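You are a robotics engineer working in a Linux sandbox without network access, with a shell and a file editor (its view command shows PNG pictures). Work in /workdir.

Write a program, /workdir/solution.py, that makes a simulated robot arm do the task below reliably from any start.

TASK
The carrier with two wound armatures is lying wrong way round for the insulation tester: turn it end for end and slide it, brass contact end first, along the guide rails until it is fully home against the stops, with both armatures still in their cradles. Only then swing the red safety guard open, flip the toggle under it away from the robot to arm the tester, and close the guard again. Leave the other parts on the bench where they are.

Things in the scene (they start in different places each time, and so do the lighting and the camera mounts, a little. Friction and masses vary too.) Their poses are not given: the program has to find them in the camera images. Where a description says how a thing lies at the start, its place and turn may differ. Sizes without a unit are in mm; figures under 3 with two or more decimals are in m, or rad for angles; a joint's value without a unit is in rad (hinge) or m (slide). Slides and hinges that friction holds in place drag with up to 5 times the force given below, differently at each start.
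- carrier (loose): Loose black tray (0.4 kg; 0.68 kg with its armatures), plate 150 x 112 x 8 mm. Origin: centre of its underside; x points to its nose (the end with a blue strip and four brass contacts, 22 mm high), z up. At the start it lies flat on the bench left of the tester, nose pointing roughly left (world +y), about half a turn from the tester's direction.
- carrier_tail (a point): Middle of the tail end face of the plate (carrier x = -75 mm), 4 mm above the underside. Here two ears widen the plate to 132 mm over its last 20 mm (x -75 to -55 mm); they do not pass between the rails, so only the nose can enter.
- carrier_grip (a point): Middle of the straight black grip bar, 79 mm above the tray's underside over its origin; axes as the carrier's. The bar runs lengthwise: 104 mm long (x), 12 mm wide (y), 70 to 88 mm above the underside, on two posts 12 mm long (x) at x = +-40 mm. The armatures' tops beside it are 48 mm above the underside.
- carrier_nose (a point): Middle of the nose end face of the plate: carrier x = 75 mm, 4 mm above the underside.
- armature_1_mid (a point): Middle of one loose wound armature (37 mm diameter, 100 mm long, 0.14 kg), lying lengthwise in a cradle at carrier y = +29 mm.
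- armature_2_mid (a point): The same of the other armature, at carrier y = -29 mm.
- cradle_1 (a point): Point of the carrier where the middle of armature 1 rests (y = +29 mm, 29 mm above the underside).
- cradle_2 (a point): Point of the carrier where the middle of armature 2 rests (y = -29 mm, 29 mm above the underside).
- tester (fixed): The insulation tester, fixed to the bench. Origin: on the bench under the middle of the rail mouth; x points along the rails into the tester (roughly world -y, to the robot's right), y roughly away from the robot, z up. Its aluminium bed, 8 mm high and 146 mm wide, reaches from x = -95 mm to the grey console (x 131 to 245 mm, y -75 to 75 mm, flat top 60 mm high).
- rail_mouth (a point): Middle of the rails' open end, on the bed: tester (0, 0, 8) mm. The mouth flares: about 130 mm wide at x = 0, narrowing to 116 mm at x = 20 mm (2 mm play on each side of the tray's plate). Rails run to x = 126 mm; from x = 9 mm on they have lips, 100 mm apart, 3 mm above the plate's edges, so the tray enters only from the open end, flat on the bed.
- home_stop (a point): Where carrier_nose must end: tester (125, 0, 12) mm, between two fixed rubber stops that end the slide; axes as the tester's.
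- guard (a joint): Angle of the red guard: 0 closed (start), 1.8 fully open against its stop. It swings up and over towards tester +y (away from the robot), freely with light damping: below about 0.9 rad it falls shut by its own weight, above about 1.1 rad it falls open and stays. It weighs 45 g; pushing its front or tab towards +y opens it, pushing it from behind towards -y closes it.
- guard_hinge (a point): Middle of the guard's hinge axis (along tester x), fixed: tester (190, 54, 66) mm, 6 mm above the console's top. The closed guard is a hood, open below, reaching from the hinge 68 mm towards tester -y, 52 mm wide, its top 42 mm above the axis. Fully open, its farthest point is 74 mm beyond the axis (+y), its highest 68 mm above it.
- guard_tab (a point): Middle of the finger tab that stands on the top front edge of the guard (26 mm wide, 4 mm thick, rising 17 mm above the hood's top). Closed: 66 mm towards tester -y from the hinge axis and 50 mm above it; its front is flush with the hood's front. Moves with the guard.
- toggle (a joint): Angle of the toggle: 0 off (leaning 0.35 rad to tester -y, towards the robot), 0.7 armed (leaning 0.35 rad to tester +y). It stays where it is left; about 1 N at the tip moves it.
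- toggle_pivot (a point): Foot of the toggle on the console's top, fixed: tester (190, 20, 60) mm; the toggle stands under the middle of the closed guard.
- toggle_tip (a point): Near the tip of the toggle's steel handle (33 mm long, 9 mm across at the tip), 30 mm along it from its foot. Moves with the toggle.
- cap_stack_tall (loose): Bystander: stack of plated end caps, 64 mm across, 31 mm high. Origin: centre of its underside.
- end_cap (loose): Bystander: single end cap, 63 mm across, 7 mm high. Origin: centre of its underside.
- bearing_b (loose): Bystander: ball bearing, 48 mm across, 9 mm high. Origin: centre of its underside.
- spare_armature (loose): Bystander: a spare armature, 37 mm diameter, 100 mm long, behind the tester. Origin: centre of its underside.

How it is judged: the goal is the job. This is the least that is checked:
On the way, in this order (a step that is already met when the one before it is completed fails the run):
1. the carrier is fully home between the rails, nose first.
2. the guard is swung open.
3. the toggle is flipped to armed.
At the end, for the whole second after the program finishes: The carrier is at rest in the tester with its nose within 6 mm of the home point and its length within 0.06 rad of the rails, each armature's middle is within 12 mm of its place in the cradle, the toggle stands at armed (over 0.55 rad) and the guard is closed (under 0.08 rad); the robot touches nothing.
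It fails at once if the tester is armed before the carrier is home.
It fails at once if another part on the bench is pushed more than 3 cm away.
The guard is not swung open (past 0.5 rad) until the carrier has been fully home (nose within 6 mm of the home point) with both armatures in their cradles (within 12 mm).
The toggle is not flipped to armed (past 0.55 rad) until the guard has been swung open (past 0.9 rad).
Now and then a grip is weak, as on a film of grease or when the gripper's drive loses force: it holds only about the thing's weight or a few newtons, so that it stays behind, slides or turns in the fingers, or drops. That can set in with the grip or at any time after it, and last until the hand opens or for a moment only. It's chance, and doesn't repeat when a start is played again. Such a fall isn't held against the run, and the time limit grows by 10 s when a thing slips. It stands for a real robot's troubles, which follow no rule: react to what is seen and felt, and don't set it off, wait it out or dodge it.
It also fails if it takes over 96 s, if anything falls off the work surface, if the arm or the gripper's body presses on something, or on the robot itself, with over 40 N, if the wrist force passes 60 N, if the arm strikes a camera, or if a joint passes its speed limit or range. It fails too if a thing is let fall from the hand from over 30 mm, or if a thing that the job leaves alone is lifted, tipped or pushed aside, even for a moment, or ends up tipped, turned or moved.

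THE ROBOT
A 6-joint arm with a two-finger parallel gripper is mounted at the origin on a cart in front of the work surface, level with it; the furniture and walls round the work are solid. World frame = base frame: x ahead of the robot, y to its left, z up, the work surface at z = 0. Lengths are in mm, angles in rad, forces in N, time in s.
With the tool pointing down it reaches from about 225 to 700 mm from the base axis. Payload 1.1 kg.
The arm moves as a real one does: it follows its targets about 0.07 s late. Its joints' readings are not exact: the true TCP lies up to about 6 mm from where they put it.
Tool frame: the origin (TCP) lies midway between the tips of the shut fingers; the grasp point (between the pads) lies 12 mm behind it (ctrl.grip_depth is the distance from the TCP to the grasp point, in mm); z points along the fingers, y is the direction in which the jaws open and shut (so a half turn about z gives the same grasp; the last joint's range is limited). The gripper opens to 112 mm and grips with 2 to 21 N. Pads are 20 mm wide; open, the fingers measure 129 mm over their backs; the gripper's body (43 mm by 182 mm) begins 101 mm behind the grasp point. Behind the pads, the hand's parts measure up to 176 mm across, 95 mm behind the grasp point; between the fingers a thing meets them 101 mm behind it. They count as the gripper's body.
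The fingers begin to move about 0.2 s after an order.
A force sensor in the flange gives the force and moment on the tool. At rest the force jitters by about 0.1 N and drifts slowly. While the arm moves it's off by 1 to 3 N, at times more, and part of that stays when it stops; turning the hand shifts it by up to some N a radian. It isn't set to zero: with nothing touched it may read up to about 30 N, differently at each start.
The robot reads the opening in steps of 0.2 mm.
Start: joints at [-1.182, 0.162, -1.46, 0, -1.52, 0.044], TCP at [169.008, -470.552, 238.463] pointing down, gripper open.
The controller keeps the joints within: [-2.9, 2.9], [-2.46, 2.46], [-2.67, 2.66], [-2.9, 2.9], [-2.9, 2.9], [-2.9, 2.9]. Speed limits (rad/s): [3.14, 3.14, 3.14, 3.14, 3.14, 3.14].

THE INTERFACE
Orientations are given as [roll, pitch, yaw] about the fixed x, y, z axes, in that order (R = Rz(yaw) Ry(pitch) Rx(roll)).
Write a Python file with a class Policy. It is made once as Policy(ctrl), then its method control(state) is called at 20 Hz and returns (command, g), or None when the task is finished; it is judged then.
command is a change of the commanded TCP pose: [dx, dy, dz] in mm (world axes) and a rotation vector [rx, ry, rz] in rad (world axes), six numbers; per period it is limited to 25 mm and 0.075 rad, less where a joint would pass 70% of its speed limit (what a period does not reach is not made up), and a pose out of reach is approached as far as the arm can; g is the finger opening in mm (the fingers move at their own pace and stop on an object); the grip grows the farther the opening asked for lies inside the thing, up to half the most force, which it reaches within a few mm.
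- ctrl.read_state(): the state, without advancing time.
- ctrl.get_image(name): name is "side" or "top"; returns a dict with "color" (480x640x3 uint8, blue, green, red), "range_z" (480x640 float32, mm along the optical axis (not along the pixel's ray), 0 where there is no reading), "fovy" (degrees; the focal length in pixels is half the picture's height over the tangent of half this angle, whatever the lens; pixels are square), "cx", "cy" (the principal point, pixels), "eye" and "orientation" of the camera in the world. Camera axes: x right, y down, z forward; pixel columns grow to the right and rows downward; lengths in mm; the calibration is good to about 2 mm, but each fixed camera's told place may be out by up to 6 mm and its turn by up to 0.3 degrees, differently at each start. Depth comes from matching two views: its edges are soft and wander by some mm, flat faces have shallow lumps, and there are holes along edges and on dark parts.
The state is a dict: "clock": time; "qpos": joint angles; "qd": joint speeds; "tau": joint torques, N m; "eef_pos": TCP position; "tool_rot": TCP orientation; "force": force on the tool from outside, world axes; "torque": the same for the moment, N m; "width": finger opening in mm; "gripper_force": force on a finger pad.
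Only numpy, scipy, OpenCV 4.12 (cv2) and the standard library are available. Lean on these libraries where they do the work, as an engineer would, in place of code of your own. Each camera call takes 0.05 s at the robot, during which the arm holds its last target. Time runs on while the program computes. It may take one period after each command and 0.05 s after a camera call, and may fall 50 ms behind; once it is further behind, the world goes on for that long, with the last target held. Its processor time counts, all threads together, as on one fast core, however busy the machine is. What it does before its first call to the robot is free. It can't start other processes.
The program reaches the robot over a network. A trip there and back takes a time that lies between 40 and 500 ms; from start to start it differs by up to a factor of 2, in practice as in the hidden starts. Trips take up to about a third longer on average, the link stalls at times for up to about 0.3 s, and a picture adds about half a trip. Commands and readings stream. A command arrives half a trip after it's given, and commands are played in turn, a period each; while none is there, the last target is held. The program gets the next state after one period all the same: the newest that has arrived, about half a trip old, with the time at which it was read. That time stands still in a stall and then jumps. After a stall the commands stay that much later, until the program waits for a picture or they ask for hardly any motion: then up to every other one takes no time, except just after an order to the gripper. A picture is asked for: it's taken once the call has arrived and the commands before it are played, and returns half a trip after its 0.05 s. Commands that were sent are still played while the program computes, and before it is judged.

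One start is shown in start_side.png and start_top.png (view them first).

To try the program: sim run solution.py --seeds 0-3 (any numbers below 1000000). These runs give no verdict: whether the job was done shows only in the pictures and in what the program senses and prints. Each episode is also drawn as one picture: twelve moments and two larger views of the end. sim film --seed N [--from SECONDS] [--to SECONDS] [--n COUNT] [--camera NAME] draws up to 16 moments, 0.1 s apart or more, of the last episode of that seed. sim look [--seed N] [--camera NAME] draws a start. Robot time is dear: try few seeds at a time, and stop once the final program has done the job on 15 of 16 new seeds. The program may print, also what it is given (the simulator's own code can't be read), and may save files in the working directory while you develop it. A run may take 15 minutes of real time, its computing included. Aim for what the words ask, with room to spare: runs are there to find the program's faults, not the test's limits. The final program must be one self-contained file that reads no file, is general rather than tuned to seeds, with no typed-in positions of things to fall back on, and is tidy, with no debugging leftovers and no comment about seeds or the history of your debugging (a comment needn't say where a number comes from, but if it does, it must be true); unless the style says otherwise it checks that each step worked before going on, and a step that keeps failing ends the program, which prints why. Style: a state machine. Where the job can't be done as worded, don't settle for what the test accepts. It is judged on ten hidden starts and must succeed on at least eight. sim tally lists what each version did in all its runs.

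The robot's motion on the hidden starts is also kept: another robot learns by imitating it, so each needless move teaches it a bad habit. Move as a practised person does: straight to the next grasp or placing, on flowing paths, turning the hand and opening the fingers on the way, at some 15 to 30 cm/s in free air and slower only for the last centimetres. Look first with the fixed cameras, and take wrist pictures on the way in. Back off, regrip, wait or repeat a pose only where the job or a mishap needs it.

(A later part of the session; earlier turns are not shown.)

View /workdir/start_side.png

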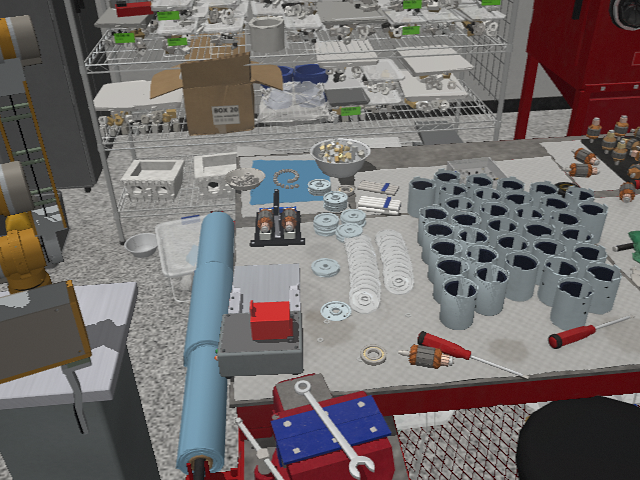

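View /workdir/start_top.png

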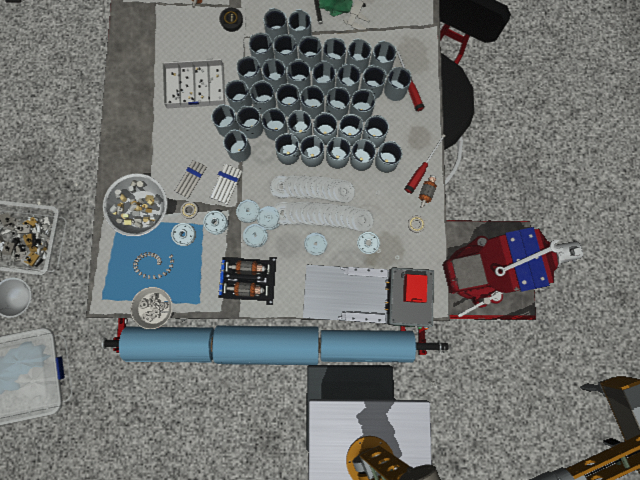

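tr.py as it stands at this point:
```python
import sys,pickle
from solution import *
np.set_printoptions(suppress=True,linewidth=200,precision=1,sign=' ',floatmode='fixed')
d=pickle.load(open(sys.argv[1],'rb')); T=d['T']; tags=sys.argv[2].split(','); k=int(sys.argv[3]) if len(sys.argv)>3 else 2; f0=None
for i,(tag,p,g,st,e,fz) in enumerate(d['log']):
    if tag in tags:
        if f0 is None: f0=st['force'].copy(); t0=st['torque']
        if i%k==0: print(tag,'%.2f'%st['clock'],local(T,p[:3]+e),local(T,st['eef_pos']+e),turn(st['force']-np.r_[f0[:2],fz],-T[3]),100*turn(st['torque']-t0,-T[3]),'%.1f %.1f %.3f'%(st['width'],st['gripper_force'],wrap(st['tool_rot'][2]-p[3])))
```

```bash
cd /workdir; python3 tr.py d/r_6515.pkl land,slide,let_go 2 | head -120;  python3 tr.py d/r_6515.pkl open_guard,flip_toggle,close_guard 2
```

```bash
cd /workdir; python3 tr.py d/r_1821.pkl land,slide 2 ;  python3 tr.py d/r_1821.pkl open_guard,flip_toggle 2 | head -80
```

View /workdir/pics/film_10_1.png

```text
land 9.98 [-77.0   0.0  72.5] [-79.4   1.3  84.6] [ 0.2 -0.8 -7.0] [-3.4 -2.1 -0.7] 11.9 10.5 0.043
land 10.07 [-77.0   0.0  71.1] [-78.1   1.3  82.9] [-0.3  0.2 -6.6] [ 0.2  4.8 -1.1] 11.9 10.5 0.007
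land 10.16 [-77.0   0.0  70.6] [-77.9   1.5  79.3] [-0.1  0.4 -6.8] [ 2.4 -1.9 -0.4] 11.9 10.5 -0.002
land 10.28 [-77.0   0.0  70.6] [-77.6   1.3  74.9] [ 0.9  0.5 -6.7] [ 0.6  0.6 -0.4] 11.9 10.5 -0.004
land 10.37 [-77.0   0.0  70.6] [-77.4   0.8  73.6] [ 1.0  0.1 -6.4] [ 1.0  0.3 -0.1] 11.9 10.5 -0.003
land 10.49 [-77.0   0.0  70.6] [-77.1   0.5  71.9] [ 0.9  0.5 -5.0] [ 0.5  2.5  2.0] 11.9 10.5 -0.001
land 10.55 [-77.0   0.0  70.6] [-77.2   0.6  71.9] [ 0.4  0.8 -4.4] [-2.1  2.7  1.3] 11.9 10.5 -0.001
land 10.68 [-77.0   0.0  70.5] [-77.1   0.6  71.8] [ 0.6  1.0 -3.4] [-0.4 -2.2 -1.5] 11.9 10.5 -0.001
land 10.78 [-77.0   0.0  70.1] [-77.1   0.6  71.8] [ 0.7  0.7 -2.8] [ 0.9 -1.5 -1.8] 11.9 10.5 -0.001
land 10.88 [-77.0   0.0  69.6] [-77.0   0.6  71.8] [ 0.8  0.6 -1.8] [ 1.7 -2.7 -2.8] 11.9 10.5 -0.001
slide 10.97 [-77.8  -1.2  71.5] [-78.3  -0.4  71.2] [ 1.4  0.4 -1.3] [-4.5 -8.0 -2.2] 11.9 10.5 -0.002
slide 11.85 [-76.3  -1.6  72.1] [-78.1  -0.4  71.1] [ 1.9  0.7  1.2] [  9.6 -22.1  -1.7] 11.9 10.5 -0.004
slide 11.97 [-73.9  -1.8  72.4] [-78.1  -0.4  71.1] [ 1.7  0.8  1.1] [ 10.0 -21.9  -4.3] 11.9 10.5 -0.005
slide 12.07 [-70.9  -1.8  72.4] [-78.1  -0.4  71.1] [ 2.2  1.2  1.1] [  9.1 -23.2  -5.2] 11.9 10.5 -0.005
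slide 12.15 [-67.9  -1.8  72.4] [-78.1  -0.4  71.1] [ 1.7  1.2 -0.1] [  8.0 -22.2  -8.4] 11.9 10.5 -0.004
slide 12.26 [-65.0  -1.8  72.4] [-78.0  -0.7  71.1] [-1.0  2.2 -2.4] [29.5 17.6 -3.2] 11.9 10.5 0.001
slide 12.37 [-62.0  -1.8  72.4] [-77.0  -2.6  71.1] [-2.2  0.8 -2.4] [ 13.9  44.4   4.1] 11.9 10.5 0.014
slide 12.47 [-59.1  -1.8  72.4] [-73.3  -3.2  71.1] [-2.4  0.3 -2.7] [ 13.5  41.5   2.1] 11.9 10.5 0.010
slide 12.54 [-55.7  -1.8  72.4] [-70.0  -3.3  71.1] [-1.7  0.4 -3.1] [ 10.5  37.0   0.8] 11.9 10.5 0.007
slide 12.67 [-50.8  -1.8  72.4] [-64.7  -3.2  71.2] [-0.6 -0.2 -4.3] [ 9.7 31.2 -0.2] 11.9 10.5 0.004
slide 12.78 [-43.8  -1.8  72.4] [-60.5  -3.0  71.2] [-1.0  0.4 -5.0] [ 10.1  27.3   2.8] 11.9 10.5 0.001
slide 12.86 [-34.9  -1.8  72.4] [-57.5  -3.0  71.2] [-0.2  0.2 -5.4] [  9.1  20.1   2.6] 11.9 10.5 0.001
slide 12.94 [-26.0  -1.8  72.4] [-54.2  -3.0  71.2] [ 0.1  0.4 -5.8] [  9.1  18.9   2.6] 11.9 10.5 0.000
slide 13.07 [-17.1  -1.8  72.4] [-47.4  -3.0  71.2] [-0.7  1.0 -6.2] [  5.5  15.5   1.0] 11.9 10.5 -0.000
slide 13.17 [-8.3 -1.8 72.4] [-39.4  -2.8  71.4] [ 0.1 -0.2 -6.1] [ 1.8  4.5 -0.6] 11.9 10.5 -0.001
slide 13.27 [ 0.6 -1.8 72.4] [-30.5  -2.6  71.6] [ 0.1 -0.4 -7.1] [ 2.5  0.0 -1.1] 11.9 10.5 -0.001
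slide 13.37 [ 9.5 -1.8 72.4] [-21.7  -2.3  71.9] [ 0.1  0.4 -6.9] [ 3.2  2.0 -0.5] 11.9 10.5 -0.001
slide 13.47 [18.4 -1.8 72.4] [-12.3  -2.0  72.2] [ 0.2 -0.3 -6.4] [ 2.2  2.1  0.7] 11.9 10.5 -0.000
slide 13.57 [27.3 -1.8 72.4] [-4.3 -1.9 72.3] [ 0.2 -0.2 -6.9] [ 2.6  1.1  0.3] 11.9 10.5 -0.000
slide 13.68 [36.0 -1.8 72.4] [ 5.2 -1.9 72.4] [ 0.2  0.5 -6.4] [ 1.0  3.1  0.1] 11.9 10.5 0.000
slide 13.73 [42.5 -1.8 72.4] [10.4 -1.9 72.4] [ 0.1  0.4 -6.5] [ 3.4  2.6  0.8] 11.9 10.5 0.000
slide 13.84 [46.8 -1.8 72.4] [19.9 -1.8 72.4] [ 0.8 -0.3 -6.4] [ 1.4  1.6  0.2] 11.9 10.5 0.000
slide 13.97 [49.8 -1.8 72.4] [31.0 -1.8 72.4] [ 0.3 -0.7 -5.7] [ 1.0  3.0 -0.4] 11.9 10.5 0.000
slide 14.05 [52.2 -1.8 72.4] [38.2 -1.8 72.4] [-0.2 -0.1 -6.7] [ 1.6  2.6  0.9] 11.9 10.5 -0.001
slide 14.17 [54.7 -1.8 72.4] [42.5 -1.5 72.9] [-4.3  0.1 -4.5] [  8.4  76.3   0.0] 11.9 10.5 -0.005
slide 14.26 [54.6 -1.8 72.4] [43.2 -1.4 73.5] [-7.9 -0.3 -2.8] [-11.1 168.9  -3.4] 11.9 10.5 -0.003
slide 14.37 [49.3 -1.8 72.4] [43.3 -1.4 73.5] [-10.9  -0.6  -2.6] [-13.2 217.9  -6.9] 11.9 10.5 -0.001
slide 14.47 [43.4 -1.8 72.4] [43.5 -1.4 73.6] [-12.8  -0.3  -2.4] [-16.4 256.2  -8.3] 11.9 10.5 0.001
slide 14.54 [38.0 -1.8 72.4] [44.2 -1.4 73.6] [-13.0  -0.5  -2.5] [-17.3 264.1  -9.4] 11.9 10.5 0.002
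let_go 14.65 [37.2 -1.8 72.4] [44.2 -1.4 73.6] [-9.2 -0.4 -3.3] [-11.5 191.0  -9.8] 11.9 10.5 0.001
let_go 14.77 [37.2 -1.8 72.4] [44.0 -1.5 73.4] [-0.9  0.5 -6.5] [-2.0 31.2 -6.8] 11.9 10.5 -0.001
let_go 14.87 [37.2 -1.8 72.4] [42.3 -2.0 73.4] [ 0.7 -0.1 -6.9] [ 3.3  3.4  0.2] 11.9 10.5 0.000
let_go 14.97 [37.2 -1.8 72.4] [40.1 -1.9 73.4] [ 0.9  0.1 -6.2] [ 1.9 -4.2  0.1] 11.9 10.5 -0.003
let_go 15.07 [37.2 -1.8 72.0] [37.9 -2.0 73.1] [ 0.6  0.0 -6.4] [ 1.9  0.1  0.7] 11.9 10.5 -0.001
let_go 15.17 [37.2 -1.8 70.6] [37.7 -1.9 72.9] [ 0.6 -0.2 -5.6] [-0.2 -2.1  0.4] 11.9 10.5 -0.002
let_go 15.26 [37.2 -1.8 69.1] [37.6 -1.9 72.7] [ 0.8 -0.1 -5.1] [ 2.2 -7.9  0.6] 11.9 10.5 -0.002
let_go 15.34 [37.2 -1.8 67.7] [37.5 -1.9 72.6] [ 0.7 -0.1 -4.8] [ 0.8 -6.9 -0.4] 11.9 10.5 -0.002
let_go 15.44 [37.2 -1.8 66.3] [37.0 -1.9 72.2] [-0.3 -0.0 -3.7] [-0.1 12.5 -3.1] 11.9 10.5 -0.002
let_go 15.57 [37.2 -1.8 64.8] [36.6 -2.0 71.4] [-0.7 -1.4  0.4] [-28.8  23.0  -4.6] 11.9 10.5 -0.001
let_go 15.65 [37.2 -1.8 64.8] [36.6 -2.0 71.3] [-0.5 -4.1  4.6] [-86.6  21.9  -6.1] 11.9 10.5 -0.001
let_go 15.75 [37.2 -1.8 64.8] [36.6 -1.9 71.3] [-0.8 -6.6  9.8] [-140.4   25.7   -5.5] 11.9 10.5 -0.000
let_go 15.87 [37.2 -1.8 64.8] [36.6 -1.9 71.3] [-1.2 -8.9 14.2] [-184.1   29.2   -6.3] 11.9 10.5 -0.000
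let_go 15.96 [37.2 -1.8 64.8] [36.6 -1.9 71.2] [-0.9 -9.2 14.3] [-192.1   27.1   -5.6] 11.9 10.5 -0.000
let_go 16.07 [37.2 -1.8 64.8] [36.8 -1.0 70.2] [ 0.8 -3.1  2.9] [-82.6   0.1  -1.7] 12.9 2.2 0.000
let_go 16.17 [37.2 -1.8 64.8] [ 37.5   2.5  67.7] [ 0.8  0.2 -0.0] [ 1.4 -3.7  0.7] 23.3 0.0 -0.001
let_go 16.27 [37.2 -1.8 64.8] [ 38.2   1.6  66.4] [ 1.1  0.4  0.1] [ 1.4 -2.8 -1.1] 36.3 0.0 -0.002
slide 23.02 [47.2 -1.1 73.4] [46.4 -2.1 72.6] [ 8.8 -4.4  0.5] [ 24.8 -45.4 -10.3] 11.9 10.5 -0.002
slide 23.12 [48.8 -0.6 73.7] [46.4 -2.1 72.6] [ 9.0 -4.6  0.9] [ 24.4 -47.0 -11.1] 11.9 10.5 -0.005
slide 23.23 [51.0 -0.4 73.9] [46.4 -2.1 72.6] [ 9.0 -4.5  1.0] [ 25.2 -44.9 -10.8] 11.9 10.5 -0.006
slide 23.32 [53.5 -0.4 73.9] [46.4 -2.1 72.6] [ 7.2 -4.8  0.1] [ 23.4 -14.4 -15.3] 11.9 10.5 -0.005
slide 23.39 [54.3 -0.4 73.9] [46.5 -2.1 72.6] [ 5.8 -5.3 -0.1] [ 17.1   6.0 -16.7] 11.9 10.5 -0.003
slide 23.52 [54.3 -0.4 73.9] [48.4 -1.7 72.6] [ 5.9 -4.9 -1.5] [ 23.8   2.9 -15.0] 11.9 10.5 0.002
slide 23.60 [54.3 -0.4 73.9] [50.4 -1.4 72.6] [ 6.6 -4.3 -2.0] [ 25.6  -2.4 -17.1] 11.9 10.5 0.001
slide 23.72 [54.6 -0.4 73.9] [52.2 -0.9 72.9] [ 3.8 -5.4 -1.5] [ 18.6  62.6 -16.0] 11.9 10.5 -0.003
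slide 23.81 [55.8 -0.4 73.9] [52.3 -0.9 72.9] [ 3.7 -5.2 -2.2] [ 20.7  68.3 -17.7] 11.9 10.5 -0.003
slide 23.93 [53.9 -0.4 72.9] [52.3 -0.9 72.9] [ 3.8 -5.0 -2.4] [ 19.8  67.2 -16.2] 11.9 10.5 -0.003
slide 24.02 [53.3 -0.4 72.6] [52.3 -0.9 72.9] [ 3.3 -5.1 -2.2] [ 18.8  71.5 -17.1] 11.9 10.5 -0.003
slide 24.06 [53.3 -0.4 72.6] [52.3 -0.9 73.0] [ 3.1 -5.2 -2.2] [ 18.7  79.9 -16.7] 11.9 10.5 -0.002
slide 24.06 [53.3 -0.4 72.6] [52.3 -0.9 73.0] [ 3.1 -5.2 -2.2] [ 18.7  79.9 -16.7] 11.9 10.5 -0.002
slide 24.33 [53.3 -0.4 72.6] [54.0 -0.6 73.2] [ 8.8 -4.7  0.2] [ 24.5 -39.4 -17.2] 12.9 0.0 -0.001
open_guard 25.78 [190.0 -33.6 113.0] [153.5 -32.4 151.3] [ 0.0  0.0  0.3] [ 0.0  0.0  0.0] 0.7 0.0 0.001
open_guard 26.50 [190.0 -28.7 113.1] [190.5 -34.1 113.3] [ 1.1 -0.4  0.2] [ 0.4 -0.4  2.0] 0.5 0.0 -0.001
open_guard 26.62 [190.0 -21.8 115.3] [190.4 -34.4 113.2] [ 1.6 -0.1 -0.0] [-0.8 -1.1  1.1] 0.5 0.0 -0.001
open_guard 26.74 [190.0 -13.9 122.9] [190.2 -34.5 113.0] [ 1.4 -0.4  0.2] [ 0.1 -2.3  0.2] 0.5 0.0 -0.000
open_guard 26.83 [190.0  -5.1 130.8] [189.2 -34.9 111.2] [ 1.1 -1.8 -0.2] [-7.6 -1.1  0.1] 0.5 0.0 0.000
open_guard 26.92 [ 190.0    4.7  137.4] [189.3 -29.7 111.6] [ 0.6 -0.3 -0.6] [-0.4 -1.3 -0.4] 0.5 0.0 0.000
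open_guard 26.92 [ 190.0   15.3  142.5] [189.3 -29.7 111.6] [ 0.6 -0.3 -0.6] [-0.4 -1.3 -0.4] 0.5 0.0 0.000
open_guard 27.15 [ 190.0   26.6  146.0] [189.5 -12.6 126.1] [ 0.4 -2.9  4.3] [-73.9  24.0   0.4] 0.5 2.1 0.004
open_guard 27.23 [ 190.0   38.3  147.9] [189.5 -11.3 127.3] [-0.7 -4.1  3.7] [-80.5  27.9  -0.0] 0.5 2.3 0.003
open_guard 27.33 [ 190.0   50.1  148.1] [189.5  -8.7 129.6] [-0.9 -5.8  4.0] [-111.2   28.9    0.8] 0.5 3.2 0.002
open_guard 27.45 [ 190.0   61.8  146.6] [ 189.4    4.8  139.1] [-0.3 -4.3  7.4] [-85.8  27.0   1.0] 0.5 3.3 0.003
open_guard 27.54 [ 190.0   73.0  143.5] [ 189.2   16.8  144.8] [ 0.3 -1.7  5.0] [-42.5  13.4  -0.1] 0.5 2.3 0.004
open_guard 27.65 [ 190.0   79.5  141.3] [ 189.1   29.8  148.6] [ 1.0 -1.5  4.2] [-17.1   5.8   0.0] 0.5 1.6 0.005
open_guard 27.74 [ 190.0   80.3  141.0] [ 189.0   40.8  150.1] [ 1.1 -0.9  3.2] [-6.2  3.0  1.1] 0.5 1.3 0.005
open_guard 27.82 [ 190.0   80.3  141.0] [ 189.0   49.8  150.2] [ 0.5  0.1  2.8] [ 0.7  1.9 -0.1] 0.5 1.1 0.005
flip_toggle 28.42 [ 190.0   76.9  141.0] [ 188.9   80.7  140.2] [ 0.7 -0.4  0.4] [-0.5 -0.4  1.0] 0.5 0.0 0.001
flip_toggle 28.42 [ 190.0   66.9  140.9] [ 188.9   80.7  140.2] [ 0.7 -0.4  0.4] [-0.5 -0.4  1.0] 0.5 0.0 0.001
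flip_toggle 28.42 [ 190.0   50.2  140.7] [ 188.9   80.7  140.2] [ 0.7 -0.4  0.4] [-0.5 -0.4  1.0] 0.5 0.0 0.001
flip_toggle 28.72 [ 190.0   30.6  140.6] [ 189.9   80.3  140.3] [ 0.7  0.4  0.1] [ 1.6  0.8 -0.2] 0.5 0.0 -0.000
flip_toggle 28.82 [ 190.0   11.2  140.3] [ 190.0   80.2  140.4] [ 0.7 -0.1 -0.2] [ 2.5  1.1 -0.3] 0.5 0.0 -0.000
flip_toggle 28.93 [190.0  -3.5 136.7] [ 190.4   78.4  141.7] [ 1.0  1.3  0.4] [ 7.1 -2.1  1.7] 0.5 0.0 -0.000
flip_toggle 29.02 [190.0 -12.3 128.4] [ 190.3   69.5  141.7] [-0.3  1.3  0.7] [ 6.1  0.5  1.4] 0.5 0.0 0.000
flip_toggle 29.13 [190.0 -16.3 114.7] [ 190.3   52.0  141.6] [ 1.0  1.7  0.2] [ 2.3 -0.2  0.4] 0.5 0.0 -0.000
flip_toggle 29.23 [190.0 -16.5 100.0] [ 190.4   32.6  141.7] [ 2.6  0.4 -1.0] [ 1.7 -2.2  0.9] 0.5 0.0 -0.000
flip_toggle 29.34 [190.0 -16.4  87.4] [ 190.2   11.1  141.6] [ 0.2  0.1  1.2] [ 0.5 -0.4 -0.3] 0.5 0.0 -0.000
flip_toggle 29.44 [190.0 -13.0  81.3] [190.6  -4.2 138.0] [ 0.8 -0.2  1.1] [-2.4  0.0 -0.8] 0.5 0.0 -0.002
flip_toggle 29.53 [190.0  -7.0  80.0] [191.5 -12.4 130.5] [-0.7 -0.8 -0.6] [-1.6  1.0 -0.3] 0.5 0.0 -0.004
flip_toggle 29.61 [190.0  -2.2  80.0] [192.3 -16.2 121.1] [ 0.5 -0.4 -1.3] [ 0.5 -7.7 -0.4] 0.5 0.0 -0.006
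flip_toggle 29.73 [ 190.0    2.7   80.0] [191.8 -17.1 103.9] [ 0.5 -0.5  0.1] [ 0.1  1.1 -0.4] 0.5 0.0 -0.004
flip_toggle 29.82 [ 190.0    7.6   80.0] [191.7 -17.1  92.0] [-0.2 -0.0  0.2] [-1.0  0.5  1.5] 0.5 0.0 -0.004
flip_toggle 29.91 [ 190.0   12.0   80.0] [192.2 -15.0  85.0] [ 0.6  0.3 -0.7] [-1.2  0.8 -1.0] 0.5 0.0 -0.005
flip_toggle 30.03 [ 190.0   15.8   80.0] [191.2 -10.3  79.4] [ 1.5 -0.2 -0.3] [ 1.8 -1.3 -0.4] 0.5 0.0 -0.004
flip_toggle 30.13 [ 190.0   19.1   80.0] [190.9  -3.8  79.6] [ 0.8 -0.7  0.6] [ 0.3  0.3 -0.2] 0.5 0.0 -0.002
flip_toggle 30.15 [ 190.0   22.0   80.0] [190.8  -2.8  79.6] [ 1.1 -0.7  0.5] [ 1.0  0.3 -0.9] 0.5 0.0 -0.002
flip_toggle 30.32 [ 190.0   24.6   80.0] [ 190.4    5.4   79.8] [ 1.2 -1.7  1.3] [-32.4  -2.2   1.5] 0.5 0.9 0.003
flip_toggle 30.42 [ 190.0   27.0   80.0] [ 190.3   10.4   79.9] [ 1.6 -1.6  1.5] [-40.2  -7.3   0.9] 0.5 1.0 0.002
flip_toggle 30.53 [ 190.0   29.0   80.0] [ 190.2   15.2   79.8] [ 1.9 -2.0  1.4] [-38.7 -10.9   0.8] 0.5 1.0 0.002
flip_toggle 30.63 [ 190.0   29.0   80.0] [ 190.3   15.6   79.6] [ 0.7 -7.8  5.3] [-149.1   17.2    4.4] 0.5 4.2 0.003
flip_toggle 30.73 [ 190.0   29.0   80.0] [ 190.3   15.8   79.6] [ -0.6 -10.9   8.3] [-219.8   35.1    6.2] 0.5 6.2 0.004
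close_guard 30.82 [ 190.0   25.6   80.7] [ 190.3   16.0   79.5] [ -0.3 -13.9  11.0] [-281.6   35.1    6.0] 0.5 8.0 0.004
close_guard 30.93 [ 190.0   17.1   85.2] [ 190.3   16.1   79.5] [ -0.8 -17.5  14.0] [-360.0   45.5    8.5] 0.5 10.1 0.004
close_guard 31.02 [ 190.0   12.3   94.6] [ 190.3   16.2   79.4] [ -1.0 -19.2  15.3] [-399.8   53.2   10.7] 0.5 11.3 0.004
close_guard 31.13 [ 190.0   11.9  110.5] [ 190.3   16.3   79.4] [ -1.0 -19.6  15.4] [-401.8   52.4   10.1] 0.5 11.3 0.003
close_guard 31.22 [ 190.0   11.9  130.4] [ 190.2   16.1   79.6] [  0.2 -14.5   8.8] [-307.5   24.8    6.3] 0.5 8.3 0.003
close_guard 31.32 [ 190.0   14.4  146.1] [ 189.8   15.6   80.9] [ 2.3 -2.6 -2.7] [-58.9 -19.4   1.0] 0.5 1.2 0.001
close_guard 31.39 [ 190.0   21.8  155.4] [ 189.0   16.9   88.6] [ 0.9 -0.5  0.6] [-0.1  1.1 -1.2] 0.5 0.0 0.002
close_guard 31.51 [ 190.0   35.0  159.8] [ 186.9   12.2  103.7] [ 0.2 -2.0  0.2] [-9.3  2.7  0.4] 0.5 0.0 0.006
close_guard 31.62 [ 190.0   55.5  160.0] [ 186.7   13.4  124.7] [ 1.2 -0.5  0.6] [-0.1 -0.9  0.8] 0.5 0.0 0.007
close_guard 31.73 [ 190.0   80.3  160.0] [ 187.3   16.1  144.6] [ 0.3 -0.2  1.3] [-2.1 -1.0  1.1] 0.5 0.0 0.006
close_guard 31.79 [ 190.0  105.2  160.0] [ 187.8   19.5  151.9] [ 0.4 -0.2  0.2] [-4.4 -0.6 -1.2] 0.5 0.0 0.005
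close_guard 31.82 [ 190.0  126.4  160.0] [ 188.1   21.7  154.4] [ 0.6  0.5  0.8] [-2.7  0.4  0.2] 0.5 0.0 0.005
close_guard 32.04 [ 190.0  140.4  156.6] [ 190.0   57.6  161.6] [-0.2 -0.3  0.2] [-4.5  2.4 -0.3] 0.5 0.0 0.000
close_guard 32.12 [ 190.0  148.2  148.4] [ 189.1   69.8  160.9] [ 0.9 -0.2 -0.0] [ 0.0 -1.0 -0.2] 0.5 0.0 0.002
close_guard 32.23 [ 190.0  150.7  134.5] [ 187.9   86.1  161.1] [ 1.0 -0.4 -0.6] [-1.5 -0.5 -0.7] 0.5 0.0 0.004
close_guard 32.34 [ 190.0  149.8  119.6] [ 188.4  113.1  161.0] [ 1.6  0.4 -0.9] [-1.1  0.5  0.5] 0.5 0.0 0.004
close_guard 32.43 [ 190.0  148.0  108.9] [ 188.3  132.0  160.3] [ 2.1 -0.3  0.6] [ 1.9 -1.2  0.6] 0.5 0.0 0.004
close_guard 32.52 [ 190.0  143.0  105.8] [ 187.4  144.1  156.6] [ 0.6  0.5  0.8] [ 4.2  1.5  0.9] 0.5 0.0 0.006
close_guard 32.63 [ 190.0  136.4  108.2] [ 187.7  150.8  146.6] [ 1.6  0.6  0.6] [-0.1 -1.0  0.8] 0.5 0.0 0.005
close_guard 32.73 [ 190.0  131.3  111.3] [ 188.4  153.5  134.9] [ 0.9  1.0  1.6] [ 0.5 -0.4 -0.7] 0.5 0.0 0.004
close_guard 32.83 [ 190.0  125.4  115.1] [ 188.4  152.2  118.9] [ 1.3  0.2  0.1] [-0.6  0.1  0.1] 0.5 0.0 0.003
close_guard 32.92 [ 190.0  117.3  121.1] [ 188.1  148.9  109.1] [ 1.1 -0.1  0.2] [ 0.4  0.3 -0.2] 0.5 0.0 0.003
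close_guard 33.03 [ 190.0  107.6  128.0] [ 188.5  141.6  103.9] [ 0.9 -0.1 -0.8] [ 0.2  0.9 -0.9] 0.5 0.0 0.002
close_guard 33.12 [ 190.0   97.0  133.5] [ 189.0  135.6  106.6] [ 0.3  0.2  0.1] [ 7.5  1.2 -0.8] 0.5 0.5 0.001
close_guard 33.23 [ 190.0   85.8  137.5] [ 189.6  132.3  111.7] [ 0.5  2.4  0.2] [ 23.3   4.9   0.2] 0.5 0.5 -0.003
close_guard 33.34 [ 190.0   74.1  139.9] [ 189.8  125.1  118.1] [ 1.3  2.3  1.3] [ 26.0   0.0   0.4] 0.5 0.6 -0.003
close_guard 33.42 [ 190.0   62.2  140.6] [ 190.0  117.3  122.0] [ 1.4  0.7  0.3] [15.2 -0.7  0.6] 0.5 0.4 -0.000
close_guard 33.53 [ 190.0   51.5  140.6] [ 190.1  105.1  129.4] [ 1.3  0.2  0.8] [ 8.6  1.5  0.5] 0.5 0.2 -0.001
close_guard 33.62 [ 190.0   45.5  145.6] [ 190.2   96.0  133.7] [ 0.2  1.3 -0.2] [ 5.3  1.8 -0.7] 0.5 0.1 -0.001
close_guard 33.73 [ 190.0   41.3  157.5] [ 190.2   83.6  137.8] [ 0.6 -0.3  0.3] [ 3.0 -0.9 -0.9] 0.5 0.1 -0.001
close_guard 33.83 [ 190.0   36.6  171.6] [ 190.3   70.5  140.0] [ 1.3  1.4  0.1] [ 3.6 -1.9 -0.7] 0.5 0.0 -0.001
close_guard 33.88 [ 190.0   33.4  181.4] [ 190.3   64.5  140.4] [ 2.0  0.7  0.4] [ 2.1 -2.0  0.2] 0.5 0.0 -0.001
close_guard 34.02 [ 190.0   32.3  184.7] [ 189.9   47.7  141.0] [ 1.7 -0.4  0.7] [ 1.6 -1.9  0.0] 0.5 0.0 -0.001
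close_guard 34.12 [ 190.0   32.3  184.7] [ 190.7   43.0  145.9] [ 1.0  0.1 -0.2] [ 0.6 -0.3  1.0] 0.5 0.0 -0.002
close_guard 34.21 [ 190.0   32.3  184.7] [ 191.6   39.5  155.0] [ 1.2  0.2 -1.2] [ 4.7 -2.1 -0.8] 0.5 0.0 -0.004
```

```text
land 9.88 [-77.0   0.0  72.1] [-80.5   1.2  84.3] [-0.6 -0.1 -7.3] [-3.7  5.1 -0.2] 11.9 10.5 0.028
land 9.99 [-77.0   0.0  70.8] [-78.3   1.4  81.0] [-0.2 -0.0 -8.0] [ 6.8 -2.8  1.3] 11.9 10.5 0.001
land 10.10 [-77.0   0.0  70.3] [-77.9   1.0  76.1] [-0.5  0.7 -8.4] [ 4.8  1.3  2.4] 11.9 10.5 -0.003
land 10.21 [-77.0   0.0  70.3] [-77.6   0.3  74.0] [-0.3  0.5 -7.1] [ 2.9  2.9  4.8] 11.9 10.5 -0.003
land 10.27 [-77.0   0.0  70.3] [-77.5   0.2  72.9] [-0.1  0.6 -7.5] [ 2.7  2.2  2.3] 11.9 10.5 -0.002
land 10.39 [-77.0   0.0  70.3] [-78.2   0.3  71.8] [-0.4  0.3 -6.0] [ -1.2 -12.3   1.1] 11.9 10.5 0.000
land 10.49 [-77.0   0.0  70.3] [-78.5   0.3  71.5] [-0.6  0.4 -5.5] [  0.3 -11.4  -0.1] 11.9 10.5 0.001
land 10.60 [-77.0   0.0  70.2] [-78.5   0.3  71.5] [-0.4  0.4 -4.3] [ -2.7 -11.1  -1.2] 11.9 10.5 0.002
land 10.68 [-77.0   0.0  69.7] [-78.5   0.3  71.5] [-0.5 -0.0 -3.7] [ -6.1 -12.1  -1.8] 11.9 10.5 0.002
land 10.80 [-77.0   0.0  69.2] [-78.5   0.3  71.5] [-1.5 -0.5 -2.7] [-15.8   6.6  -1.9] 11.9 10.5 0.002
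land 10.88 [-77.0   0.0  68.8] [-78.5   0.3  71.5] [-2.0 -0.7 -2.0] [-22.0  14.9  -1.0] 11.9 10.5 0.002
slide 11.00 [-76.3  -2.2  72.1] [-77.9  -2.3  71.9] [-2.1 -1.8  0.5] [-44.4  24.2  -1.2] 11.9 10.5 0.001
slide 11.77 [-75.7  -0.7  72.7] [-77.9  -2.3  71.8] [-5.3 -1.1  2.8] [-32.3  86.5   1.2] 11.9 10.5 0.000
slide 11.87 [-73.7   0.4  73.1] [-77.9  -2.3  71.8] [-5.4 -1.1  2.5] [-32.5  85.9   1.8] 11.9 10.5 -0.001
slide 11.96 [-70.8   0.5  73.1] [-77.9  -2.3  71.8] [-6.2 -1.5  2.4] [-38.2 103.3   0.9] 11.9 10.5 -0.000
slide 12.07 [-67.8   0.5  73.1] [-76.6  -1.9  71.9] [-5.0 -1.5  1.3] [-31.1  87.4  -0.7] 11.9 10.5 0.000
slide 12.17 [-64.8   0.5  73.1] [-74.4  -1.0  71.9] [-5.5 -1.6  0.5] [-27.2  84.6  -0.5] 11.9 10.5 0.001
slide 12.22 [-61.9   0.5  73.1] [-72.9  -0.3  71.9] [-5.8 -1.9  1.5] [-27.5  86.2  -1.4] 11.9 10.5 0.001
slide 12.37 [-58.5   0.5  73.1] [-69.4   1.2  71.9] [-5.0 -1.7  0.7] [-27.3  80.5  -2.3] 11.9 10.5 0.000
slide 12.46 [-53.6   0.5  73.1] [-67.4   2.0  71.9] [-5.5 -1.6  1.1] [-28.9  82.9  -2.9] 11.9 10.5 0.000
slide 12.57 [-51.3   0.5  73.1] [-66.0   2.2  72.2] [-9.1 -2.2  2.1] [-52.7 156.1  -1.9] 11.9 10.5 0.001
slide 12.65 [-56.8   0.5  73.1] [-65.2   1.9  72.6] [-11.4  -3.2   3.1] [-71.1 201.2   2.5] 11.9 10.5 0.004
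slide 12.77 [-62.7   0.5  73.1] [-62.4  -0.3  73.5] [-13.1  -6.0   5.4] [-108.9  259.6   16.6] 12.1 10.5 0.016
slide 12.87 [-68.6   0.5  73.1] [-60.7  -0.5  74.4] [-13.4  -5.6   5.2] [-119.6  258.8   16.1] 12.1 10.5 0.017
slide 12.97 [-72.0   0.5  73.1] [-61.4  -0.7  73.7] [-9.2 -2.4  1.6] [-54.2 165.6  18.5] 12.1 10.5 0.015
slide 20.86 [-57.9   0.1  73.1] [-57.2   0.8  72.6] [-6.2 -1.9 -0.2] [  0.1 -17.6  -2.8] 11.9 10.5 -0.002
slide 20.97 [-56.6   0.4  73.5] [-57.2   0.8  72.6] [-6.5 -1.6  0.5] [ -3.0 -18.0  -2.9] 11.9 10.5 0.002
slide 21.07 [-54.8   0.7  73.8] [-57.2   0.8  72.6] [-6.6 -1.8  0.8] [ -0.7 -18.9  -2.7] 11.9 10.5 0.005
slide 21.16 [-51.9   0.8  73.9] [-57.2   0.8  72.6] [-6.3 -1.8  0.2] [ -0.6 -17.3  -4.2] 11.9 10.5 0.006
slide 21.27 [-44.4   0.8  73.9] [-57.2   0.8  72.6] [-6.4 -1.4 -0.9] [ -2.7 -15.5  -3.7] 11.9 10.5 0.006
slide 21.35 [-35.5   0.8  73.9] [-57.2   0.8  72.6] [-6.9 -0.9 -2.2] [ 13.7 -11.7  -3.7] 11.9 10.5 0.006
slide 21.46 [-26.6   0.8  73.9] [-55.8   0.6  72.7] [-9.7 -0.6 -3.1] [ 19.3  28.9 -13.0] 11.9 10.5 -0.003
slide 21.57 [-17.7   0.8  73.9] [-49.0  -0.6  72.7] [-9.2 -2.2 -3.3] [ 0.6 35.6 -1.0] 11.9 10.5 0.008
slide 21.67 [-8.8  0.8 73.9] [-39.1  -0.7  72.7] [-8.9 -1.9 -3.6] [ 7.5 21.7 -1.6] 11.9 10.5 0.005
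slide 21.76 [  0.1   0.8  73.9] [-29.6  -0.7  72.7] [-8.3 -1.5 -4.3] [10.7 14.6 -1.3] 11.9 10.5 0.003
slide 21.87 [  9.0   0.8  73.9] [-19.1  -0.5  72.7] [-7.3 -2.2 -4.9] [ 8.7  9.4 -0.6] 11.9 10.5 0.000
slide 21.98 [ 17.9   0.8  73.9] [-8.9 -0.4 72.7] [-7.1 -2.3 -6.8] [ 8.0  4.0  1.2] 11.9 10.5 -0.000
slide 22.04 [ 26.8   0.8  73.9] [-2.8 -0.3 72.7] [-7.4 -1.2 -6.4] [ 7.1  0.5 -0.4] 11.9 10.5 -0.001
slide 22.17 [ 35.6   0.8  73.9] [ 8.4 -0.3 72.8] [-7.7 -1.3 -7.0] [ 5.7 -6.6 -1.1] 11.9 10.5 -0.001
slide 22.26 [ 42.1   0.8  73.9] [16.5 -0.2 72.9] [-7.4 -0.7 -7.1] [  2.5 -14.9  -2.2] 11.9 10.5 -0.001
slide 22.34 [ 46.5   0.8  73.9] [23.9 -0.1 73.0] [-6.9 -2.0 -7.1] [  1.0 -19.0  -3.1] 11.9 10.5 -0.001
slide 22.47 [ 49.4   0.8  73.9] [ 34.8   0.0  73.3] [-6.6 -1.6 -7.1] [  0.0 -23.7  -5.2] 11.9 10.5 -0.001
slide 22.54 [ 51.9   0.8  73.9] [ 41.2   0.1  73.5] [-7.1 -1.5 -7.5] [ -0.5 -23.7  -3.5] 11.9 10.5 -0.003
slide 22.65 [ 54.4   0.8  73.9] [ 47.9   0.1  73.8] [-6.3 -2.0 -7.3] [ -1.1 -27.8  -4.6] 11.9 10.5 -0.007
slide 22.77 [ 55.2   0.8  73.9] [50.7 -0.1 73.9] [-6.6 -1.5 -7.2] [  0.2 -28.6  -4.5] 11.9 10.5 -0.004
slide 22.87 [ 55.2   0.8  73.9] [52.2 -0.1 73.9] [-6.9 -1.3 -7.5] [ -0.3 -22.2  -4.7] 11.9 10.5 -0.002
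slide 22.96 [ 55.2   0.8  73.9] [53.3 -0.1 73.9] [-7.8 -2.0 -6.8] [-11.1  -5.8  -3.1] 11.9 10.5 0.003
slide 23.07 [ 55.5   0.8  73.9] [ 52.9   0.2  73.8] [-8.3 -1.7 -7.3] [-0.3 -8.7 -2.5] 11.9 10.5 0.006
slide 23.18 [ 56.6   0.8  73.9] [ 53.4   0.5  73.8] [-7.8 -1.8 -7.3] [-1.4 -4.0 -1.5] 11.9 10.5 0.005
slide 23.27 [ 57.8   0.8  73.9] [ 53.5   0.5  73.9] [-8.4 -1.8 -6.9] [-3.2 10.0 -0.4] 11.9 10.5 0.004
slide 23.36 [ 58.9   0.8  73.9] [ 53.6   0.5  74.0] [-9.4 -2.1 -6.5] [-5.0 32.6  2.7] 11.9 10.5 0.003
slide 23.47 [ 60.0   0.8  73.9] [ 54.1   0.4  74.3] [-10.8  -2.4  -5.4] [-15.4  68.3   3.4] 11.9 10.5 0.003
slide 23.57 [ 59.8   0.8  73.7] [ 55.2   0.6  74.4] [-11.6  -2.9  -5.3] [-16.4  78.0   5.2] 11.9 10.5 0.003
slide 23.67 [ 57.0   0.8  72.9] [ 56.2   0.8  74.6] [-12.9  -2.8  -4.2] [-21.0 113.7   6.2] 11.9 10.5 0.002
slide 23.77 [ 56.2   0.8  72.6] [ 56.4   0.9  74.6] [-14.6  -2.3  -4.2] [-24.2 145.6   4.6] 11.9 10.5 0.003
slide 23.87 [ 56.2   0.8  72.6] [ 56.4   0.9  74.7] [-14.6  -2.8  -4.0] [-28.8 146.8   4.4] 11.9 10.5 0.003
slide 23.97 [ 56.2   0.8  72.6] [ 56.2   1.0  74.5] [-11.5  -2.4  -5.0] [-30.5  70.9   5.3] 11.9 10.5 0.001
open_guard 26.01 [190.0 -31.4 113.0] [190.5 -34.1 113.4] [-1.1  0.2  0.1] [ 1.4  4.7  0.2] 0.5 0.0 -0.001
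open_guard 26.12 [190.0 -25.6 113.7] [190.4 -34.3 113.4] [-0.7  0.3  0.0] [ 1.6  4.1  1.5] 0.5 0.0 -0.001
open_guard 26.22 [190.0 -17.9 118.5] [190.3 -34.6 112.8] [-0.9  0.5  0.2] [ 0.5  3.9  1.4] 0.5 0.0 -0.001
open_guard 26.31 [190.0  -9.7 127.0] [189.5 -34.2 111.1] [-0.6  0.3 -0.6] [-1.8  5.7  0.1] 0.5 0.0 0.000
open_guard 26.42 [190.0  -0.4 134.3] [189.6 -27.0 112.5] [-0.5 -0.8 -0.7] [ 0.2  4.7  0.4] 0.5 0.0 0.000
open_guard 26.52 [ 190.0    9.9  140.1] [189.8 -18.8 117.4] [-0.7  0.6 -0.4] [-2.1  1.5  0.6] 0.5 0.1 0.003
open_guard 26.61 [ 190.0   20.9  144.5] [189.6 -14.4 123.6] [-1.7 -2.3  0.4] [-44.3  12.5   2.0] 0.5 1.1 0.003
open_guard 26.72 [ 190.0   32.4  147.2] [189.5  -4.6 132.8] [-2.0 -4.4  3.6] [-70.6  26.6   2.8] 0.5 2.1 0.003
open_guard 26.80 [ 190.0   44.2  148.2] [ 189.4    4.4  139.1] [-1.3 -4.5  5.6] [-72.1  25.1   1.6] 0.5 2.6 0.004
open_guard 26.80 [ 190.0   56.0  147.6] [ 189.4    4.4  139.1] [-1.3 -4.5  5.6] [-72.1  25.1   1.6] 0.5 2.6 0.004
open_guard 27.01 [ 190.0   67.6  145.2] [ 189.0   30.3  149.7] [-1.6 -0.5  5.9] [-20.7  14.4   0.8] 0.5 2.3 0.006
open_guard 27.12 [ 190.0   77.0  142.1] [ 189.0   36.7  150.7] [-1.9 -2.9  6.8] [-28.4  38.1   1.5] 0.5 2.6 0.004
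open_guard 27.18 [ 190.0   80.3  141.0] [ 188.7   45.0  151.6] [-0.6 -1.0  5.0] [-1.1 -8.8  1.7] 0.5 2.0 0.005
open_guard 27.28 [ 190.0   80.3  141.0] [ 188.7   58.1  151.1] [-1.0 -1.2  4.5] [ 5.3  8.7  2.4] 0.5 1.7 0.007
flip_toggle 27.42 [ 190.0   79.1  141.0] [ 188.4   74.7  147.5] [-1.0  1.5  4.5] [ 32.3   3.0   1.1] 0.5 1.6 0.003
flip_toggle 27.86 [ 190.0   72.6  141.2] [ 188.4   84.2  143.7] [-2.0  2.4  5.6] [ 61.8  28.4   3.6] 0.5 2.4 0.006
flip_toggle 27.93 [ 190.0   59.0  141.6] [ 188.4   84.2  143.7] [-2.0  2.5  5.8] [ 61.7  28.9   2.8] 0.5 2.4 0.006
flip_toggle 28.07 [ 190.0   39.9  142.1] [ 188.4   83.3  144.1] [-1.4  3.2  6.4] [ 69.8  17.2   1.5] 0.5 2.8 0.006
flip_toggle 28.17 [ 190.0   20.2  142.7] [ 188.4   78.3  146.0] [-2.1  4.5  8.9] [ 92.8  18.6   1.3] 0.5 4.0 0.006
flip_toggle 28.27 [ 190.0    2.5  141.5] [ 188.6   67.5  149.1] [-1.3  4.5 12.4] [ 93.1  25.3   2.9] 0.5 5.3 0.007
flip_toggle 28.35 [190.0  -8.8 135.3] [ 188.8   52.7  151.0] [-1.2  0.1 13.5] [ 17.8  20.3   1.5] 0.5 5.3 0.007
flip_toggle 28.45 [190.0 -15.1 123.9] [ 188.9   32.1  149.8] [-0.1  1.0  7.7] [-3.2 -1.8 -1.0] 0.5 2.8 0.006
flip_toggle 28.56 [190.0 -16.5 108.9] [ 190.3    6.1  141.7] [-0.1 -0.2  0.0] [-4.7  7.1  0.9] 0.5 0.0 0.000
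flip_toggle 28.67 [190.0 -16.5  94.2] [189.9  -8.6 134.7] [-0.6 -0.2  0.2] [-1.4  5.0  0.6] 0.5 0.0 0.000
flip_toggle 28.75 [190.0 -15.6  84.2] [189.5 -15.0 126.4] [-0.7 -0.4  1.3] [ 0.8  4.9  0.3] 0.5 0.0 0.001
flip_toggle 28.87 [190.0 -10.2  80.2] [190.5 -19.6 110.8] [ 0.4 -1.0  2.0] [-23.5  -4.0   2.1] 0.5 0.7 -0.001
flip_toggle 28.98 [190.0  -5.0  80.0] [190.4 -19.8  95.3] [-0.9 -0.7  1.7] [-21.1   2.6   0.7] 0.5 0.8 -0.001
flip_toggle 29.07 [190.0  -0.0  80.0] [190.7 -21.4  86.1] [-2.1 -7.8  8.6] [-136.7   20.6    1.1] 0.5 5.0 0.000
flip_toggle 29.17 [ 190.0    4.9   80.0] [191.9 -22.5  81.8] [ -3.1 -17.9  20.2] [-291.7   35.8    3.3] 0.5 10.9 0.001
flip_toggle 29.27 [ 190.0    9.6   80.0] [192.0 -22.7  81.6] [ -3.9 -27.1  24.5] [-443.7   60.4    3.5] 0.5 15.7 0.000
flip_toggle 29.37 [ 190.0   13.8   80.0] [191.9 -23.2  81.7] [ -4.5 -29.8  27.5] [-496.3   60.7    7.1] 0.5 17.6 -0.001
flip_toggle 29.46 [ 190.0   17.4   80.0] [191.7 -23.9  82.0] [ -3.0 -29.2  27.2] [-501.9   45.6    7.1] 0.5 17.6 -0.002
flip_toggle 29.56 [ 190.0   20.5   80.0] [191.5 -24.6  82.2] [ -2.3 -28.3  26.6] [-506.2   31.9    7.7] 0.5 17.6 -0.003
flip_toggle 29.64 [ 190.0   23.3   80.0] [191.4 -25.1  82.4] [ -1.4 -28.8  26.0] [-507.8   21.0    7.9] 0.5 17.7 -0.004
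flip_toggle 29.75 [ 190.0   25.8   80.0] [191.2 -25.8  82.6] [ -0.6 -28.9  25.7] [-511.9    8.1   11.1] 0.5 17.7 -0.005
flip_toggle 29.87 [ 190.0   28.2   80.0] [191.1 -26.3  82.9] [ -0.2 -28.6  25.8] [-513.6   -2.6   11.3] 0.5 17.7 -0.006
flip_toggle 29.97 [ 190.0   29.0   80.0] [191.0 -26.8  83.0] [  0.1 -28.4  25.8] [-515.5   -9.9   11.7] 0.5 17.8 -0.007
flip_toggle 30.07 [ 190.0   29.0   80.0] [190.9 -27.2  83.2] [  0.8 -28.7  25.9] [-516.8  -14.7   14.0] 0.5 17.8 -0.008
flip_toggle 30.17 [ 190.0   29.0   80.0] [190.8 -27.6  83.4] [  1.1 -28.5  25.2] [-519.6  -22.2   16.8] 0.5 17.8 -0.009
flip_toggle 30.26 [ 190.0   29.0   80.0] [190.8 -27.8  83.5] [  1.0 -28.6  25.1] [-520.4  -22.9   16.5] 0.5 17.8 -0.009
flip_toggle 30.37 [ 190.0   29.0   80.0] [190.8 -27.8  83.5] [  1.0 -28.3  25.2] [-520.3  -23.4   16.8] 0.5 17.8 -0.009
flip_toggle 30.47 [ 190.0   29.0   80.0] [190.8 -27.8  83.5] [  0.8 -28.2  25.1] [-520.3  -22.5   17.7] 0.5 17.8 -0.009
flip_toggle 30.54 [ 190.0   28.1   80.0] [190.8 -27.8  83.5] [  0.9 -28.2  25.2] [-519.4  -23.4   17.3] 0.5 17.8 -0.009
flip_toggle 30.67 [ 190.0   21.3   80.1] [190.8 -27.8  83.5] [  0.9 -28.2  25.0] [-519.1  -23.0   16.7] 0.5 17.8 -0.009
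flip_toggle 30.76 [ 190.0   11.6   81.8] [190.8 -27.8  83.5] [  1.0 -28.1  25.0] [-518.5  -23.7   18.1] 0.5 17.8 -0.009
flip_toggle 30.87 [ 190.0    2.7   86.1] [190.8 -27.8  83.5] [  1.2 -28.3  24.1] [-514.4  -24.4   17.9] 0.5 17.6 -0.009
flip_toggle 30.97 [190.0  -3.8  93.4] [190.8 -27.0  83.7] [  2.2 -22.5  20.0] [-414.7  -40.0   15.5] 0.5 14.4 -0.008
flip_toggle 31.07 [190.0  -7.4 102.6] [191.2 -25.5  83.4] [ -0.6 -22.9  19.9] [-405.4   -1.0    9.1] 0.5 14.0 -0.005
flip_toggle 31.17 [190.0  -8.5 112.4] [191.7 -20.7  86.0] [ -3.2 -23.4  21.3] [-391.8   45.6    6.9] 0.5 13.8 -0.002
flip_toggle 31.27 [190.0  -8.5 121.6] [191.7 -17.3  88.7] [ -0.6 -11.3   3.0] [-239.0    9.4    3.3] 0.5 5.8 -0.001
flip_toggle 31.37 [190.0  -8.5 125.0] [191.6 -15.1  95.1] [-0.8 -2.8  1.5] [-59.2 -11.1   1.2] 0.5 1.4 -0.001
flip_toggle 31.47 [190.0  -8.5 125.0] [189.4 -12.2 105.6] [-1.2 -0.3  0.1] [-3.2  4.3  1.2] 0.5 0.1 -0.003
flip_toggle 31.57 [190.0  -8.5 125.0] [188.6 -10.0 116.9] [-1.0 -0.2  0.3] [-4.1  3.2  1.8] 0.5 0.1 0.002
flip_toggle 32.02 [190.4 -13.8 124.7] [190.9 -11.1 125.0] [-1.4 -0.3 -0.5] [-1.3  3.1  1.8] 0.5 0.1 -0.000
flip_toggle 32.11 [190.0 -16.5 119.7] [190.9 -11.1 125.1] [-1.1 -0.2 -0.3] [-3.1  3.8  0.1] 0.5 0.1 -0.000
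flip_toggle 32.22 [190.0 -16.5 108.0] [190.9 -11.0 125.4] [-1.0 -0.7 -0.6] [-3.8  4.3  1.6] 0.5 0.1 -0.001
flip_toggle 32.31 [190.0 -16.5  93.5] [191.1 -11.2 126.4] [-1.0  0.0  0.6] [ 0.2  3.5  2.2] 0.5 0.1 -0.001
flip_toggle 32.42 [190.0 -15.4  83.9] [190.7 -16.2 121.9] [-2.4 -3.7  3.3] [-79.0  22.1   2.2] 0.5 2.2 -0.001
flip_toggle 32.51 [190.0  -9.9  80.2] [191.5 -21.0 113.5] [-1.5 -9.3  7.1] [-189.8   27.2    3.9] 0.5 4.7 0.000
flip_toggle 32.61 [190.0  -4.8  80.0] [192.5 -21.5  99.7] [ -0.0 -10.1   7.9] [-188.7   -1.8    2.1] 0.5 5.2 0.001
flip_toggle 32.73 [ 190.0    0.2   80.0] [192.8 -22.5  90.1] [ -1.5 -18.9  21.9] [-320.3   19.0    0.6] 0.5 11.3 0.002
flip_toggle 32.80 [ 190.0    5.1   80.0] [193.1 -23.0  88.2] [ -3.0 -25.6  28.1] [-429.3   31.4    3.1] 0.5 15.1 0.001
flip_toggle 32.89 [ 190.0    9.8   80.0] [193.1 -23.3  88.2] [ -3.6 -29.3  32.0] [-504.3   50.0    2.9] 0.5 17.6 0.000
flip_toggle 33.01 [ 190.0   13.9   80.0] [192.9 -24.0  88.4] [ -2.7 -29.7  31.2] [-510.8   32.9    3.8] 0.5 17.6 -0.002
flip_toggle 33.12 [ 190.0   17.4   80.0] [192.7 -24.7  88.7] [ -1.3 -29.4  29.9] [-515.1   14.9    5.6] 0.5 17.7 -0.003
flip_toggle 33.23 [ 190.0   20.6   80.0] [192.6 -25.3  88.9] [ -0.2 -28.7  30.2] [-519.2   -0.1    8.4] 0.5 17.7 -0.004
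flip_toggle 33.31 [ 190.0   23.3   80.0] [192.4 -25.8  89.1] [  0.8 -28.1  29.5] [-522.1  -11.2    7.9] 0.5 17.7 -0.005
flip_toggle 33.42 [ 190.0   25.8   80.0] [192.3 -26.3  89.3] [  0.9 -28.3  28.2] [-524.5  -21.8   10.8] 0.5 17.7 -0.006
flip_toggle 33.52 [ 190.0   28.2   80.0] [192.2 -26.7  89.5] [  0.9 -28.6  28.1] [-526.3  -30.0   13.4] 0.5 17.7 -0.007
flip_toggle 33.61 [ 190.0   29.0   80.0] [192.1 -27.0  89.6] [  1.7 -28.5  27.9] [-529.1  -36.6   15.3] 0.5 17.7 -0.008
flip_toggle 33.70 [ 190.0   29.0   80.0] [192.1 -27.2  89.7] [  1.8 -27.9  27.4] [-531.6  -43.2   16.6] 0.5 17.7 -0.008
flip_toggle 33.83 [ 190.0   29.0   80.0] [192.0 -27.6  89.9] [  2.4 -27.6  26.9] [-532.6  -51.0   17.2] 0.5 17.7 -0.009
flip_toggle 33.90 [ 190.0   29.0   80.0] [191.9 -27.7  90.0] [  2.6 -27.7  26.9] [-532.7  -51.8   19.1] 0.5 17.7 -0.009
flip_toggle 34.02 [ 190.0   29.0   80.0] [191.9 -27.7  90.0] [  2.5 -27.9  26.6] [-533.4  -50.2   18.1] 0.5 17.7 -0.009
flip_toggle 34.10 [ 190.0   29.0   80.0] [191.9 -27.7  90.0] [  2.5 -27.9  26.7] [-533.2  -51.8   19.8] 0.5 17.7 -0.009
flip_toggle 34.22 [ 190.0   28.1   80.0] [191.9 -27.7  90.0] [  2.8 -27.9  26.7] [-533.3  -51.0   18.9] 0.5 17.7 -0.009
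flip_toggle 34.31 [ 190.0   21.3   80.1] [191.9 -27.7  90.0] [  2.8 -27.9  26.7] [-531.5  -50.7   19.1] 0.5 17.7 -0.009
flip_toggle 34.41 [ 190.0   11.6   81.8] [191.9 -27.7  90.0] [  2.5 -28.0  26.9] [-532.1  -52.1   19.5] 0.5 17.7 -0.009
flip_toggle 34.51 [ 190.0    2.7   86.1] [191.9 -27.7  90.0] [  2.6 -27.4  25.8] [-526.6  -52.3   19.1] 0.5 17.4 -0.009
flip_toggle 34.59 [190.0  -3.8  93.4] [191.9 -27.6  89.9] [  4.0 -22.1  24.1] [-426.8  -71.4   18.2] 0.5 14.6 -0.009
```

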